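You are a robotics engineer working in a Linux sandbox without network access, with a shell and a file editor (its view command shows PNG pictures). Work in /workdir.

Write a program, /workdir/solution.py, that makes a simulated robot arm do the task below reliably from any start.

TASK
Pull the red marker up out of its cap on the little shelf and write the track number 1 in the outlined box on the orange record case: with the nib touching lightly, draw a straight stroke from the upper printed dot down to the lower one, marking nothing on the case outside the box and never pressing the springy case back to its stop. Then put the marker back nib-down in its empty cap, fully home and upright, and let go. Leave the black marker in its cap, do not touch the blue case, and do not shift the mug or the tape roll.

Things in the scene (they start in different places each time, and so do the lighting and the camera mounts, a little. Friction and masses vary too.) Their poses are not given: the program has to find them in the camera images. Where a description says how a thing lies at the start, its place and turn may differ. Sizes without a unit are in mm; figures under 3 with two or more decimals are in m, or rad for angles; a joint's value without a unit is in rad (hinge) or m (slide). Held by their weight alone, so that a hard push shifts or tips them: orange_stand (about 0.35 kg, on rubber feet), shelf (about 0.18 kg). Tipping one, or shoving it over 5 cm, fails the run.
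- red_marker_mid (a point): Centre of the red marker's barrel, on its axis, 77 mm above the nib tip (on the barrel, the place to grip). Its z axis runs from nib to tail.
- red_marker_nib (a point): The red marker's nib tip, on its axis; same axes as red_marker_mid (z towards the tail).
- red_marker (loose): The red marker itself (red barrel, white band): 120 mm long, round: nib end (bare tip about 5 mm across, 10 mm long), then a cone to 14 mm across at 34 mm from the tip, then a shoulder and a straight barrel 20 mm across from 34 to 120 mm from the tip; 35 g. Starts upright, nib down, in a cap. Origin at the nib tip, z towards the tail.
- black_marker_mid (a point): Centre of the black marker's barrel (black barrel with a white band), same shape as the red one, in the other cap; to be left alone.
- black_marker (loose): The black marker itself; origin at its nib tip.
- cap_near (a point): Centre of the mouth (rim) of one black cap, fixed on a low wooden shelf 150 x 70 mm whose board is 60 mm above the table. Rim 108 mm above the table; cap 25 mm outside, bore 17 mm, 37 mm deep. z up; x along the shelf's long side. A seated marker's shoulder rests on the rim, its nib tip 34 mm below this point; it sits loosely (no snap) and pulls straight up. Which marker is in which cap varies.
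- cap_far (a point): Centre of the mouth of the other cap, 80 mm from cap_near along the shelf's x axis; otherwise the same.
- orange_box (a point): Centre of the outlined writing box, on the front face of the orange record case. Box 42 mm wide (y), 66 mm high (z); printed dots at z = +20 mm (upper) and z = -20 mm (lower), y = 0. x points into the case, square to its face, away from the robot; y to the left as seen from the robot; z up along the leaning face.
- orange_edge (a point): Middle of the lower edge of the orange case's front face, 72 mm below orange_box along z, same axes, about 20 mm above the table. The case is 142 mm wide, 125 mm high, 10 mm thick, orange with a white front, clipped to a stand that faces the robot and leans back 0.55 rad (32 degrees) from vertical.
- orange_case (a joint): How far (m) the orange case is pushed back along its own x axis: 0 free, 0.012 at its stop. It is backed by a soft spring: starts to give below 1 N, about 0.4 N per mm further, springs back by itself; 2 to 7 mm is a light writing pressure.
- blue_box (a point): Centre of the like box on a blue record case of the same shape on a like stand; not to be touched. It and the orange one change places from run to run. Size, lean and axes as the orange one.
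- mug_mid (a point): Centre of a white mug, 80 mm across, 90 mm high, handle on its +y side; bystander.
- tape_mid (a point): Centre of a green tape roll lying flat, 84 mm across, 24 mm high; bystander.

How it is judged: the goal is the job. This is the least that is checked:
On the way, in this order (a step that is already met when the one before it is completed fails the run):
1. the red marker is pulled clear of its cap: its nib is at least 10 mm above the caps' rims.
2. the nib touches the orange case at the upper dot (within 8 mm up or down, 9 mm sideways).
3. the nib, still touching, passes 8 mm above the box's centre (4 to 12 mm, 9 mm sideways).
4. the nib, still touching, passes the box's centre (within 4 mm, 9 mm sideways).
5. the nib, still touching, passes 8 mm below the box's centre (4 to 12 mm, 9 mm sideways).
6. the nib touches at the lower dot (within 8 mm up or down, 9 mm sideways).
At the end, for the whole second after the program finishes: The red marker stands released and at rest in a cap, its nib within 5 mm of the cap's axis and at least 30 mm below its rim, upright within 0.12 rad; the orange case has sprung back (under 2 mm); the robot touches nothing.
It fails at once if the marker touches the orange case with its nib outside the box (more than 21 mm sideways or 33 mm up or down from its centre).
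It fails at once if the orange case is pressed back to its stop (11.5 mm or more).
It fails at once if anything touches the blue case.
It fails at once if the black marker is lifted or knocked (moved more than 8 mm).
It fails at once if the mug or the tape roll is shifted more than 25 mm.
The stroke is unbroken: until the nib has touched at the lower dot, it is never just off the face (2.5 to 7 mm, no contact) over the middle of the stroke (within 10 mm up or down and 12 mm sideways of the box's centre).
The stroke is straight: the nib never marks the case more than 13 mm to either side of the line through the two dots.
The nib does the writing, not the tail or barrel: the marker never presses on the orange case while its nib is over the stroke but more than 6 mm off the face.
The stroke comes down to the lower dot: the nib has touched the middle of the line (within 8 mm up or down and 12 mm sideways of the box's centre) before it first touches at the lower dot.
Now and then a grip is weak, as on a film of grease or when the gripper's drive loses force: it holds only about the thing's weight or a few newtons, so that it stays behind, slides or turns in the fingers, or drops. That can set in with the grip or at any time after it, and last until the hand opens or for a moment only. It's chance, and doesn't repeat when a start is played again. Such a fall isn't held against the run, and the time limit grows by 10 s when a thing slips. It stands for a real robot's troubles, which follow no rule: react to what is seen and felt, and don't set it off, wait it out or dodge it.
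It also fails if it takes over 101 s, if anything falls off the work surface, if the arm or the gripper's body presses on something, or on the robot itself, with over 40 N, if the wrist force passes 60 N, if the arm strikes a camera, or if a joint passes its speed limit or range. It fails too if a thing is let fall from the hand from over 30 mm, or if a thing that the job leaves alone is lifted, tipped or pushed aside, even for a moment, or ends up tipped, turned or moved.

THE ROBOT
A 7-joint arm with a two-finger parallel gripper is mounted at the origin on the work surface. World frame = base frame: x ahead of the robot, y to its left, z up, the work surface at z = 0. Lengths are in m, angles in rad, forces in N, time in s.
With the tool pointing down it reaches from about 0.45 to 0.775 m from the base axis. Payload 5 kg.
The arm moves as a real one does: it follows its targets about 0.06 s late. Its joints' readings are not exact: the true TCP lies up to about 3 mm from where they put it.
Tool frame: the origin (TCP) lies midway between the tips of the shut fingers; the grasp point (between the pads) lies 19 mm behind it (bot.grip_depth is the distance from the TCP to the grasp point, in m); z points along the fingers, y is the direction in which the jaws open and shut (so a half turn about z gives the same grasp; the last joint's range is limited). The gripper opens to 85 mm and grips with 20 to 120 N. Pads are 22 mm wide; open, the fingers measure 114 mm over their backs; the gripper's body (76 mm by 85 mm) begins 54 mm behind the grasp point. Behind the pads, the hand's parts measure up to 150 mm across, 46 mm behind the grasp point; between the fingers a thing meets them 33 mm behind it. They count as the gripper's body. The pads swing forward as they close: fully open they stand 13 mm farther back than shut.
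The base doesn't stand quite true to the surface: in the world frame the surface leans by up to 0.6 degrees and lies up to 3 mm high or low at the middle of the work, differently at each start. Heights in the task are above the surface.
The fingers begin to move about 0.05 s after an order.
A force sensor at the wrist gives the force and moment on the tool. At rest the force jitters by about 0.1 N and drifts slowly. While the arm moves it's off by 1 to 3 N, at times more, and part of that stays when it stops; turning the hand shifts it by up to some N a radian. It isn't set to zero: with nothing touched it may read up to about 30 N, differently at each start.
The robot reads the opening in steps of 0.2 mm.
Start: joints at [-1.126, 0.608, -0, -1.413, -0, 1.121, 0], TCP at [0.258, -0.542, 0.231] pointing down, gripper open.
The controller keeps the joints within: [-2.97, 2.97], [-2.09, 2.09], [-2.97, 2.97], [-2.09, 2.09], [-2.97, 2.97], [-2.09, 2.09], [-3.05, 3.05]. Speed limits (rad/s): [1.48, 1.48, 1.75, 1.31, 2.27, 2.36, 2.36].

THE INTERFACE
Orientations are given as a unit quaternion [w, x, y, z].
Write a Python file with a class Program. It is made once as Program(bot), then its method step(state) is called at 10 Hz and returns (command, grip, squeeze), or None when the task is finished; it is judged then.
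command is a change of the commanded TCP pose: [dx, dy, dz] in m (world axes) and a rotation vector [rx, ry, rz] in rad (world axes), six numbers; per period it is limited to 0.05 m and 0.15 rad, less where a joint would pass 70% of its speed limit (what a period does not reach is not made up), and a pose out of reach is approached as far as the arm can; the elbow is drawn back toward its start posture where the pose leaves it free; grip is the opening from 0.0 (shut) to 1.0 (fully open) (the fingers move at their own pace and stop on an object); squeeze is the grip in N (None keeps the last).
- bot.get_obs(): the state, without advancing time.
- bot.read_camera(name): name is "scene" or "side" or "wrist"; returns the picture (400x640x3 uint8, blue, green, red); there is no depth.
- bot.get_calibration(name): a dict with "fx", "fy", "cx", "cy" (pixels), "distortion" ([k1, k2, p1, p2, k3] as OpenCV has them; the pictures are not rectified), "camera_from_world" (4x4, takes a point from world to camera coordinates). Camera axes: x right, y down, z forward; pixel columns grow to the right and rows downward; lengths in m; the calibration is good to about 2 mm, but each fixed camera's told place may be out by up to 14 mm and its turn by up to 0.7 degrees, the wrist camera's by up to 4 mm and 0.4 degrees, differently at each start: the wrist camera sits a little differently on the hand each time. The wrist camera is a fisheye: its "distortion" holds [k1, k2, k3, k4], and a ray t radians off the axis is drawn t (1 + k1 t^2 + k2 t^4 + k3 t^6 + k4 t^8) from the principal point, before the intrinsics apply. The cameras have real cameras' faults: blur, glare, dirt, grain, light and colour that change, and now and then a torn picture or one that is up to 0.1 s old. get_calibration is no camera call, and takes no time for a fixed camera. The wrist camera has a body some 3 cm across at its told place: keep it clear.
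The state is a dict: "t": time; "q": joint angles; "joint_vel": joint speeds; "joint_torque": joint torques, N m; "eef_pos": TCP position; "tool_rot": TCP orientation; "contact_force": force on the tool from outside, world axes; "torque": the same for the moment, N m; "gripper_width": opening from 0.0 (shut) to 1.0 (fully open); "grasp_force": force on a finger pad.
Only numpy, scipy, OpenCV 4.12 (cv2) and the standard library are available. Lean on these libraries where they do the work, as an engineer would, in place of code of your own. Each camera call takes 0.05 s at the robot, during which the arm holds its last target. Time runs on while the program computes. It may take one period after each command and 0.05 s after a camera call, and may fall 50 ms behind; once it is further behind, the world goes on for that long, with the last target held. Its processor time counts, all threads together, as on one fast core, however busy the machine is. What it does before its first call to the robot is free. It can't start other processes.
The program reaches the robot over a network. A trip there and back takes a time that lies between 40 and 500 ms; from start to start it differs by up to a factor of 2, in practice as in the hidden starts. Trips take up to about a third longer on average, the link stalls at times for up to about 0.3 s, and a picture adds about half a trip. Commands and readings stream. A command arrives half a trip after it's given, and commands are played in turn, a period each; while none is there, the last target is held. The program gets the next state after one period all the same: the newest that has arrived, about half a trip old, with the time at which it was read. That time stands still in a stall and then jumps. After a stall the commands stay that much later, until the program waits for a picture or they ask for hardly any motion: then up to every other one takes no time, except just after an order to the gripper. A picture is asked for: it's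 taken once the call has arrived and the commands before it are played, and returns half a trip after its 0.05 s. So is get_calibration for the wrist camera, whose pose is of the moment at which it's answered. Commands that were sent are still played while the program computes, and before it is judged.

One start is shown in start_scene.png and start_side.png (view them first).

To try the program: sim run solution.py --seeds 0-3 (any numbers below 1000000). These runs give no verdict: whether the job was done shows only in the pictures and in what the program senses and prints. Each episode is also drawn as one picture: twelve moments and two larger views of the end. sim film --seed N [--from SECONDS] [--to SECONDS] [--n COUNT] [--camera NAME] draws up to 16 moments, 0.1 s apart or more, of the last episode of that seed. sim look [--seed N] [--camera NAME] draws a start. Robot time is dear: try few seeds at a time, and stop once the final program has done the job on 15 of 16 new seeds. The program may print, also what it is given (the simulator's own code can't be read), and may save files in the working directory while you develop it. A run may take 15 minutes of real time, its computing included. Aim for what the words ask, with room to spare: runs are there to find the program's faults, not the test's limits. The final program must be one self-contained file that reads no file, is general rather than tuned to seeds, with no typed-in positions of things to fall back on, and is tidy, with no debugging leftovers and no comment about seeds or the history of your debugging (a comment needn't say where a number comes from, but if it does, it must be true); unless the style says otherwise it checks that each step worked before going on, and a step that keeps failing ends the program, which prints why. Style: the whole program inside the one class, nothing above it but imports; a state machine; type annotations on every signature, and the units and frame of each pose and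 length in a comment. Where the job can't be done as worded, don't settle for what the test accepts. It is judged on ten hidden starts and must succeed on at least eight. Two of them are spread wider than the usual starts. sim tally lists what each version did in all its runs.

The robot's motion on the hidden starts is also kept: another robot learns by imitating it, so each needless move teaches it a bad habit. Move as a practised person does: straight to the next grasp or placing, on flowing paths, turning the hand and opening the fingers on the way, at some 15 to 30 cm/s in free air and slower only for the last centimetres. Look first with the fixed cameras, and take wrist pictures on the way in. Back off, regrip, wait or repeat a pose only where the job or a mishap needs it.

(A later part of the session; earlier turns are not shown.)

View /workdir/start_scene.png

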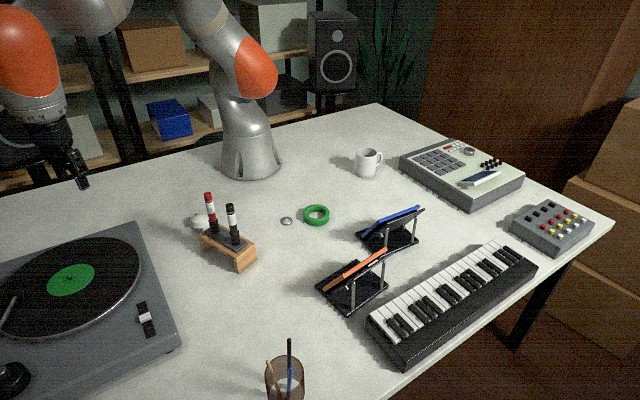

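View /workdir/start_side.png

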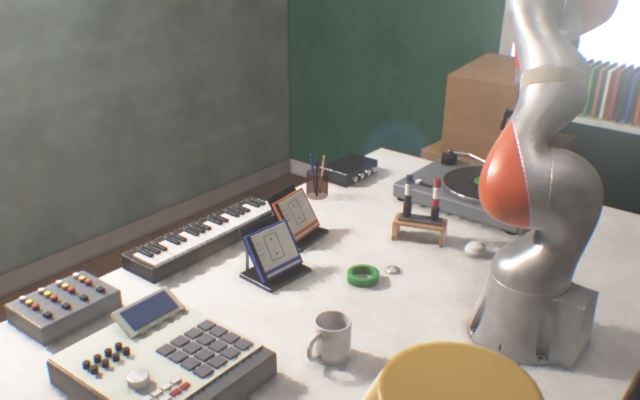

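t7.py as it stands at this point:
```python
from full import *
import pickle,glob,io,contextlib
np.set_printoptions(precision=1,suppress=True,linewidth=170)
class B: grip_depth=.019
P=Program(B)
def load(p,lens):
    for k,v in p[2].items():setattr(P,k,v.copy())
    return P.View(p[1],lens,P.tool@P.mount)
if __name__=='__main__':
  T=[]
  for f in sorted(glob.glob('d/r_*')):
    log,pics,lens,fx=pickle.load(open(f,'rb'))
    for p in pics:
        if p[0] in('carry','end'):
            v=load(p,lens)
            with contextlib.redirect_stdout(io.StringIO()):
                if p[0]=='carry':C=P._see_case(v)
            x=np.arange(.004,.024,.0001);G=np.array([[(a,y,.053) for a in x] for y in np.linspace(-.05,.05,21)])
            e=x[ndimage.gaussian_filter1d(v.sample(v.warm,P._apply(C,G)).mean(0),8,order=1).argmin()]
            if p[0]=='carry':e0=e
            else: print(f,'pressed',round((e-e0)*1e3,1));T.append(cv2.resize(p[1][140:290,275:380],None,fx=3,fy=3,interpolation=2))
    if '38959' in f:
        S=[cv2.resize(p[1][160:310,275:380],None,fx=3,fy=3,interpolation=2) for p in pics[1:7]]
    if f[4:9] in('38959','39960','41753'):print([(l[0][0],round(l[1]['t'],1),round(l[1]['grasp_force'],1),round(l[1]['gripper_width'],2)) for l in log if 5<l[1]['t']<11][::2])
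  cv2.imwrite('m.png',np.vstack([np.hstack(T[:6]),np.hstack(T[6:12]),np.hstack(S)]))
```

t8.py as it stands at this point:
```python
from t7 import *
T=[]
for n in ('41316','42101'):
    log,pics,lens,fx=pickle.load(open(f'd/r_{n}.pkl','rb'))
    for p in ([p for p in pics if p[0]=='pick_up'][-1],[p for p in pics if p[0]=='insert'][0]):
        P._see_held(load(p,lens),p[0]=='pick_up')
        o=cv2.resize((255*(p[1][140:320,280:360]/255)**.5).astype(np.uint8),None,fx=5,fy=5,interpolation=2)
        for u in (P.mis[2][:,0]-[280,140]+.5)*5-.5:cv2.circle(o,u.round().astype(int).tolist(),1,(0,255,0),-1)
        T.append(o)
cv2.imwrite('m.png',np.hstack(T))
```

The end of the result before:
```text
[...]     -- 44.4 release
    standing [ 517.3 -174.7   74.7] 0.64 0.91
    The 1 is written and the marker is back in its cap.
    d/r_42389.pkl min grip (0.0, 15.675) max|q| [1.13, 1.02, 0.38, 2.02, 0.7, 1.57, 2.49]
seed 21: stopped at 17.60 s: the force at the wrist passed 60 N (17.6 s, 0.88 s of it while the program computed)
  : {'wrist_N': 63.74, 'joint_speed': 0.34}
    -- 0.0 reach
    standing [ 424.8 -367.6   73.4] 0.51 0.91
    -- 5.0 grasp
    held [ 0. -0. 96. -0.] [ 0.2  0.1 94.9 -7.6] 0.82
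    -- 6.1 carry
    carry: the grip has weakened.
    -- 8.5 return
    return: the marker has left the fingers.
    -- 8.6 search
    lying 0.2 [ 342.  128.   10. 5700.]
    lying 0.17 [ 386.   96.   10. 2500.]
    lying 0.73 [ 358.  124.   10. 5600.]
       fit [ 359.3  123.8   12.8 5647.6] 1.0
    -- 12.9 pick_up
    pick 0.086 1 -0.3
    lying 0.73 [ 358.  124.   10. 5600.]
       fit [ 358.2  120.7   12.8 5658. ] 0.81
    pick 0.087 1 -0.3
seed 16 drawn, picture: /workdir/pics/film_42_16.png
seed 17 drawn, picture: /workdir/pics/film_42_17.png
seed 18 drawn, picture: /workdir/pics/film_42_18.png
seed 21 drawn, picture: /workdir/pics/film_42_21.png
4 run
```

```bash
cd /workdir; sim film --seed 16 --from 29.5 --to 34 --n 12 --camera side; cat > t8.py <<'E'
from t7 import *
log,pics,lens,fx=pickle.load(open('d/r_40876.pkl','rb'))
for l in log:
    if 30<l[1]['t']<33.5:print(l[0],round(l[1]['t'],1),l[1]['eef_pos']*1e3,l[1]['contact_force'],round(l[1]['gripper_width'],2))
log,pics2,lens,fx=pickle.load(open('d/r_40746.pkl','rb'))
for l in log[::4]:
    if l[1]['t']>33:print(l[0],round(l[1]['t'],1),l[1]['eef_pos']*1e3,l[2][:3,3]*1e3,l[1]['q'])
cv2.imwrite('m.png',np.vstack([np.hstack([p[1] for p in pics if p[0]=='insert']),np.hstack([p[1] for p in pics2[-5:-3]])]))
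E
python3 t8.py
```

View /workdir/m.png

View /workdir/pics/film_42_21.png

```text
picture: /workdir/pics/part_1_16.png
insert 30.1 [ 571.4 -184.   177.1] [ 4.3 -0.9  5. ] 0.2
insert 30.2 [ 571.4 -184.   175.1] [ 4.2 -1.2  4.8] 0.2
insert 30.3 [ 571.4 -184.   172.9] [ 4.9 -1.5  5. ] 0.2
insert 30.4 [ 571.4 -184.   170.9] [ 4.4 -1.2  5.5] 0.2
insert 30.5 [ 571.4 -184.   168.6] [ 4.1 -0.8  5.3] 0.2
insert 30.6 [ 571.4 -184.   166.5] [ 4.3 -1.5  5.4] 0.2
insert 30.7 [ 571.4 -184.   164.4] [ 5.  -1.5  5.2] 0.2
insert 30.8 [ 571.4 -184.   162.6] [ 4.5 -1.3  5.2] 0.2
insert 30.9 [ 571.4 -184.   160.3] [ 4.4 -1.1  5.4] 0.2
insert 31.0 [ 571.4 -184.   157.9] [ 5.2 -1.2  5.2] 0.2
insert 31.1 [ 571.4 -184.   155.8] [ 5.1 -0.8  4.8] 0.2
insert 31.2 [ 571.4 -184.   153.6] [ 5.  -1.2  5.1] 0.2
insert 31.3 [ 571.4 -184.   152. ] [ 4.5 -1.   5.5] 0.2
release 31.4 [ 571.4 -184.   149.5] [ 4.7 -0.7  5.5] 0.2
release 31.5 [ 571.4 -184.   147.3] [ 5.1 -0.7  4.8] 0.2
release 31.6 [ 571.4 -184.   145.2] [ 4.8 -0.7  5.3] 0.2
release 31.7 [ 571.4 -184.   143.9] [ 5.  -0.8  5.1] 0.2
release 31.8 [ 571.4 -184.   143.7] [ 5.  -1.1  5.4] 0.2
release 31.9 [ 571.4 -184.   143.8] [ 5.  -1.   5.8] 0.32
release 32.0 [ 571.4 -184.   143.8] [ 5.  -0.9  5.8] 0.49
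release 32.1 [ 571.4 -184.   143.8] [ 4.9 -0.7  5.8] 0.55
release 32.2 [ 571.4 -184.   143.8] [ 5.3 -1.2  5.2] 0.55
release 32.3 [ 571.4 -183.9  146.1] [ 5.4 -0.8  4.2] 0.55
release 32.4 [ 571.4 -183.9  153.5] [ 5.4 -1.4  3.7] 0.55
release 32.5 [ 571.4 -183.9  168. ] [ 4.8 -0.4  3.1] 0.55
release 32.6 [ 571.4 -184.   185.1] [ 3.7 -0.3  6.9] 0.55
release 32.7 [ 571.5 -184.   202.1] [ 4.1 -0.8  6.5] 0.55
release 32.8 [ 571.5 -184.   213.5] [ 3.8 -1.3  7.1] 0.55
release 32.9 [ 571.4 -184.1  218.3] [ 3.2 -1.2  5.1] 0.55
release 33.0 [ 571.4 -184.   219.1] [ 3.6 -1.2  5.4] 0.55
release 33.1 [ 571.3 -183.9  219.3] [ 4.4 -1.7  4.8] 0.55
release 33.2 [ 571.4 -183.7  219.7] [ 4.9 -1.9  5.5] 0.55
release 33.3 [ 571.4 -183.6  220.1] [ 5.4 -1.3  4.8] 0.55
release 33.4 [ 571.5 -183.4  220.7] [ 4.9 -2.   5.6] 0.55
pick_up 33.4 [502.3 -45.1 249.7] [498.8 -52.9 250. ] [-0.2  0.4 -0.  -1.8  0.4  1.   1.5]
pick_up 33.8 [499.3 -51.5 249.7] [496.1 -58.6 241.6] [ 0.   0.4 -0.1 -1.7 -0.1  1.1  2. ]
pick_up 34.1 [496.7 -57.5 247.5] [495.6 -59.6 152.5] [ 0.2  0.5 -0.2 -1.6 -0.3  1.3  2.2]
pick_up 34.6 [495.8 -59.5 174.3] [495.6 -59.6  82.4] [ 0.3  0.7 -0.2 -1.6 -0.4  1.2  2.3]
pick_up 35.0 [495.5 -59.6  90.1] [495.7 -59.5  79.3] [ 0.3  0.9 -0.2 -1.6 -0.4  1.1  2.4]
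pick_up 36.0 [495.7 -59.6  79.3] [496.8 -57.1  79.5] [ 0.3  0.9 -0.2 -1.6 -0.4  1.1  2.4]
pick_up 36.4 [496.7 -57.8  79.4] [498.7 -53.2  79.6] [ 0.3  0.8 -0.2 -1.7 -0.5  1.   2.3]
pick_up 36.8 [498.5 -54.2  79.7] [500.5 -49.4  79.8] [ 0.4  0.8 -0.2 -1.9 -0.7  0.7  2.2]
pick_up 37.2 [500.7 -50.4  80. ] [502.4 -45.5  80. ] [ 0.5  0.7 -0.4 -2.  -1.   0.4  2.2]
pick_up 37.6 [533.3 -41.1  76.6] [504.3 -41.6  80.2] [ 0.6  0.7 -0.6 -2.1 -1.3  0.1  2.2]
pick_up 38.0 [557.  -36.8  70.1] [506.1 -37.8  80.4] [ 0.8  1.  -1.  -2.1 -1.2 -0.4  1.9]
pick_up 38.4 [568.5 -32.8  69.4] [508.  -33.9  80.6] [ 0.7  1.  -1.  -2.1 -1.1 -0.7  1.5]
pick_up 38.8 [570.5 -28.9  69.7] [509.8 -30.1  80.8] [ 0.5  1.  -0.9 -2.  -1.2 -0.9  1.1]
pick_up 39.2 [572.3 -25.3  70.1] [510.5 -28.5  80.9] [ 0.3  0.9 -0.8 -1.9 -1.5 -1.   0.9]
pick_up 40.3 [573.4 -23.   70.2] [573.4 -23.   70.3] [ 0.2  0.9 -0.6 -1.8 -1.7 -1.   0.8]
pick_up 42.1 [573.4 -23.   70.2] [573.4 -23.   70.3] [ 0.1  0.9 -0.6 -1.8 -1.8 -1.   0.8]
```

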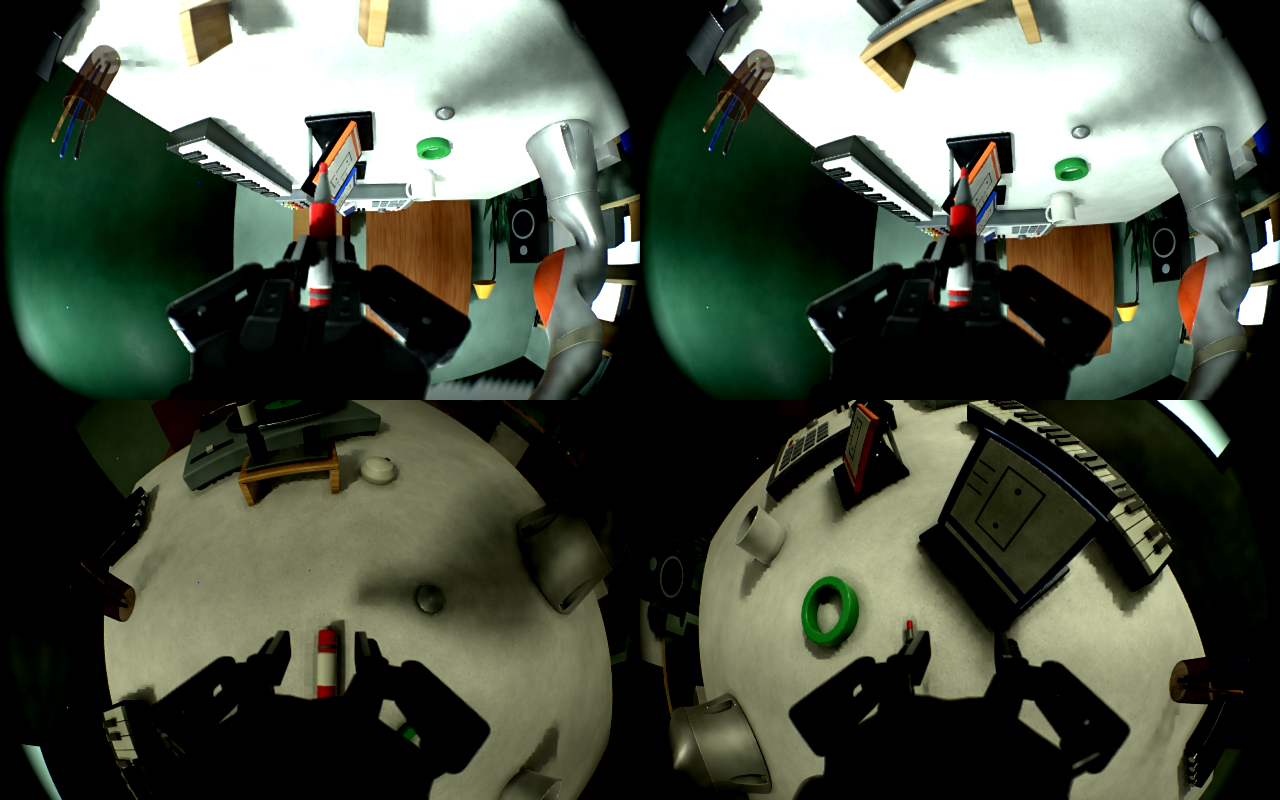

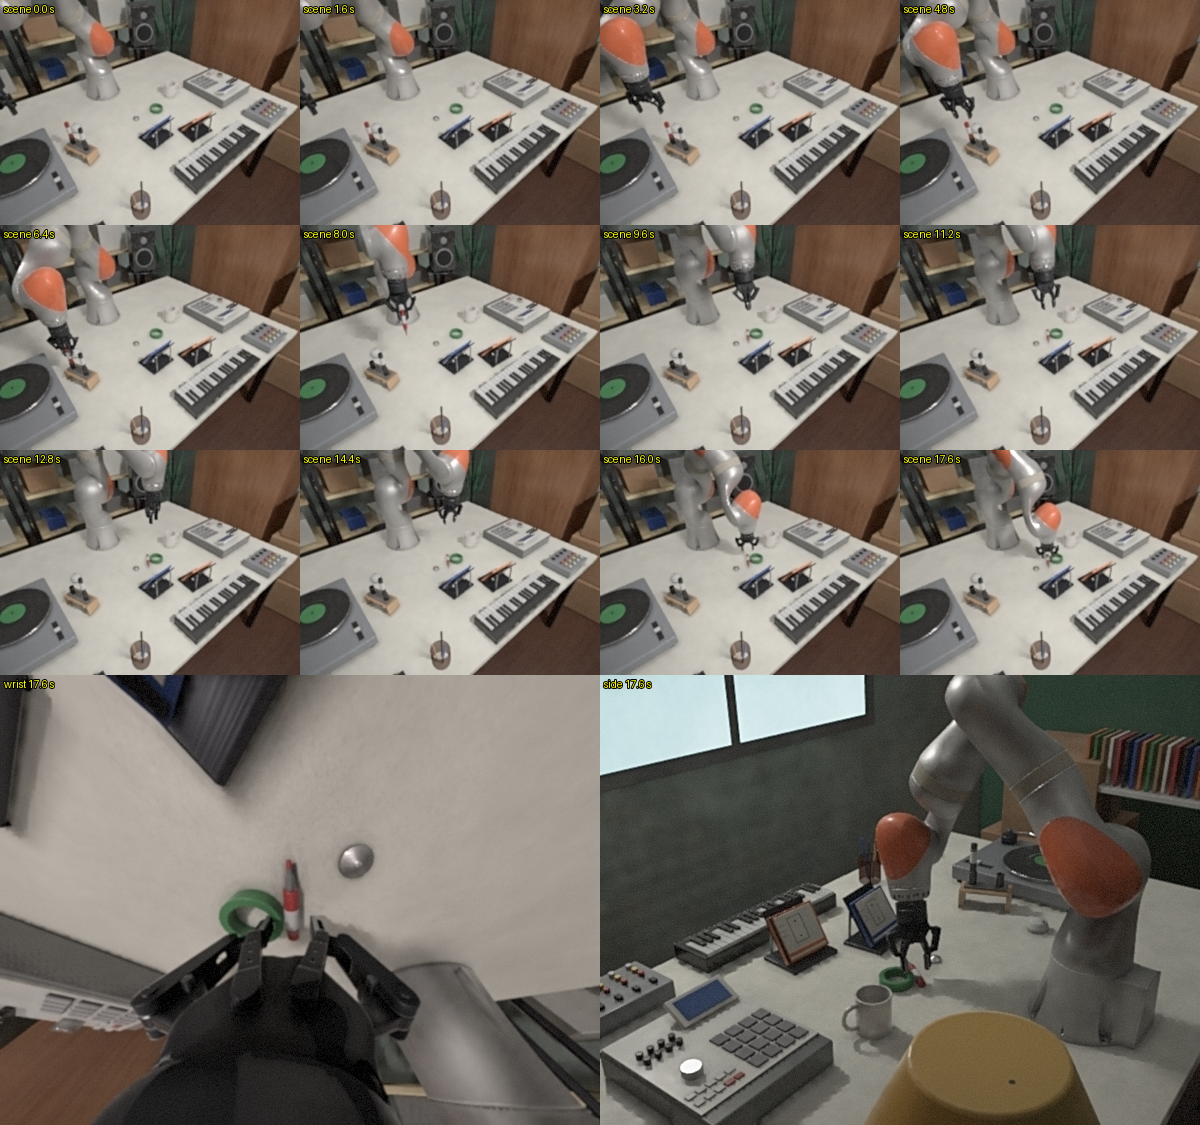

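```bash
cd /workdir; sim film --seed 16 --from 14.4 --to 16.6 --n 12 --camera side
```

View /workdir/pics/part_2_16.png

```text
picture: /workdir/pics/part_2_16.png
```

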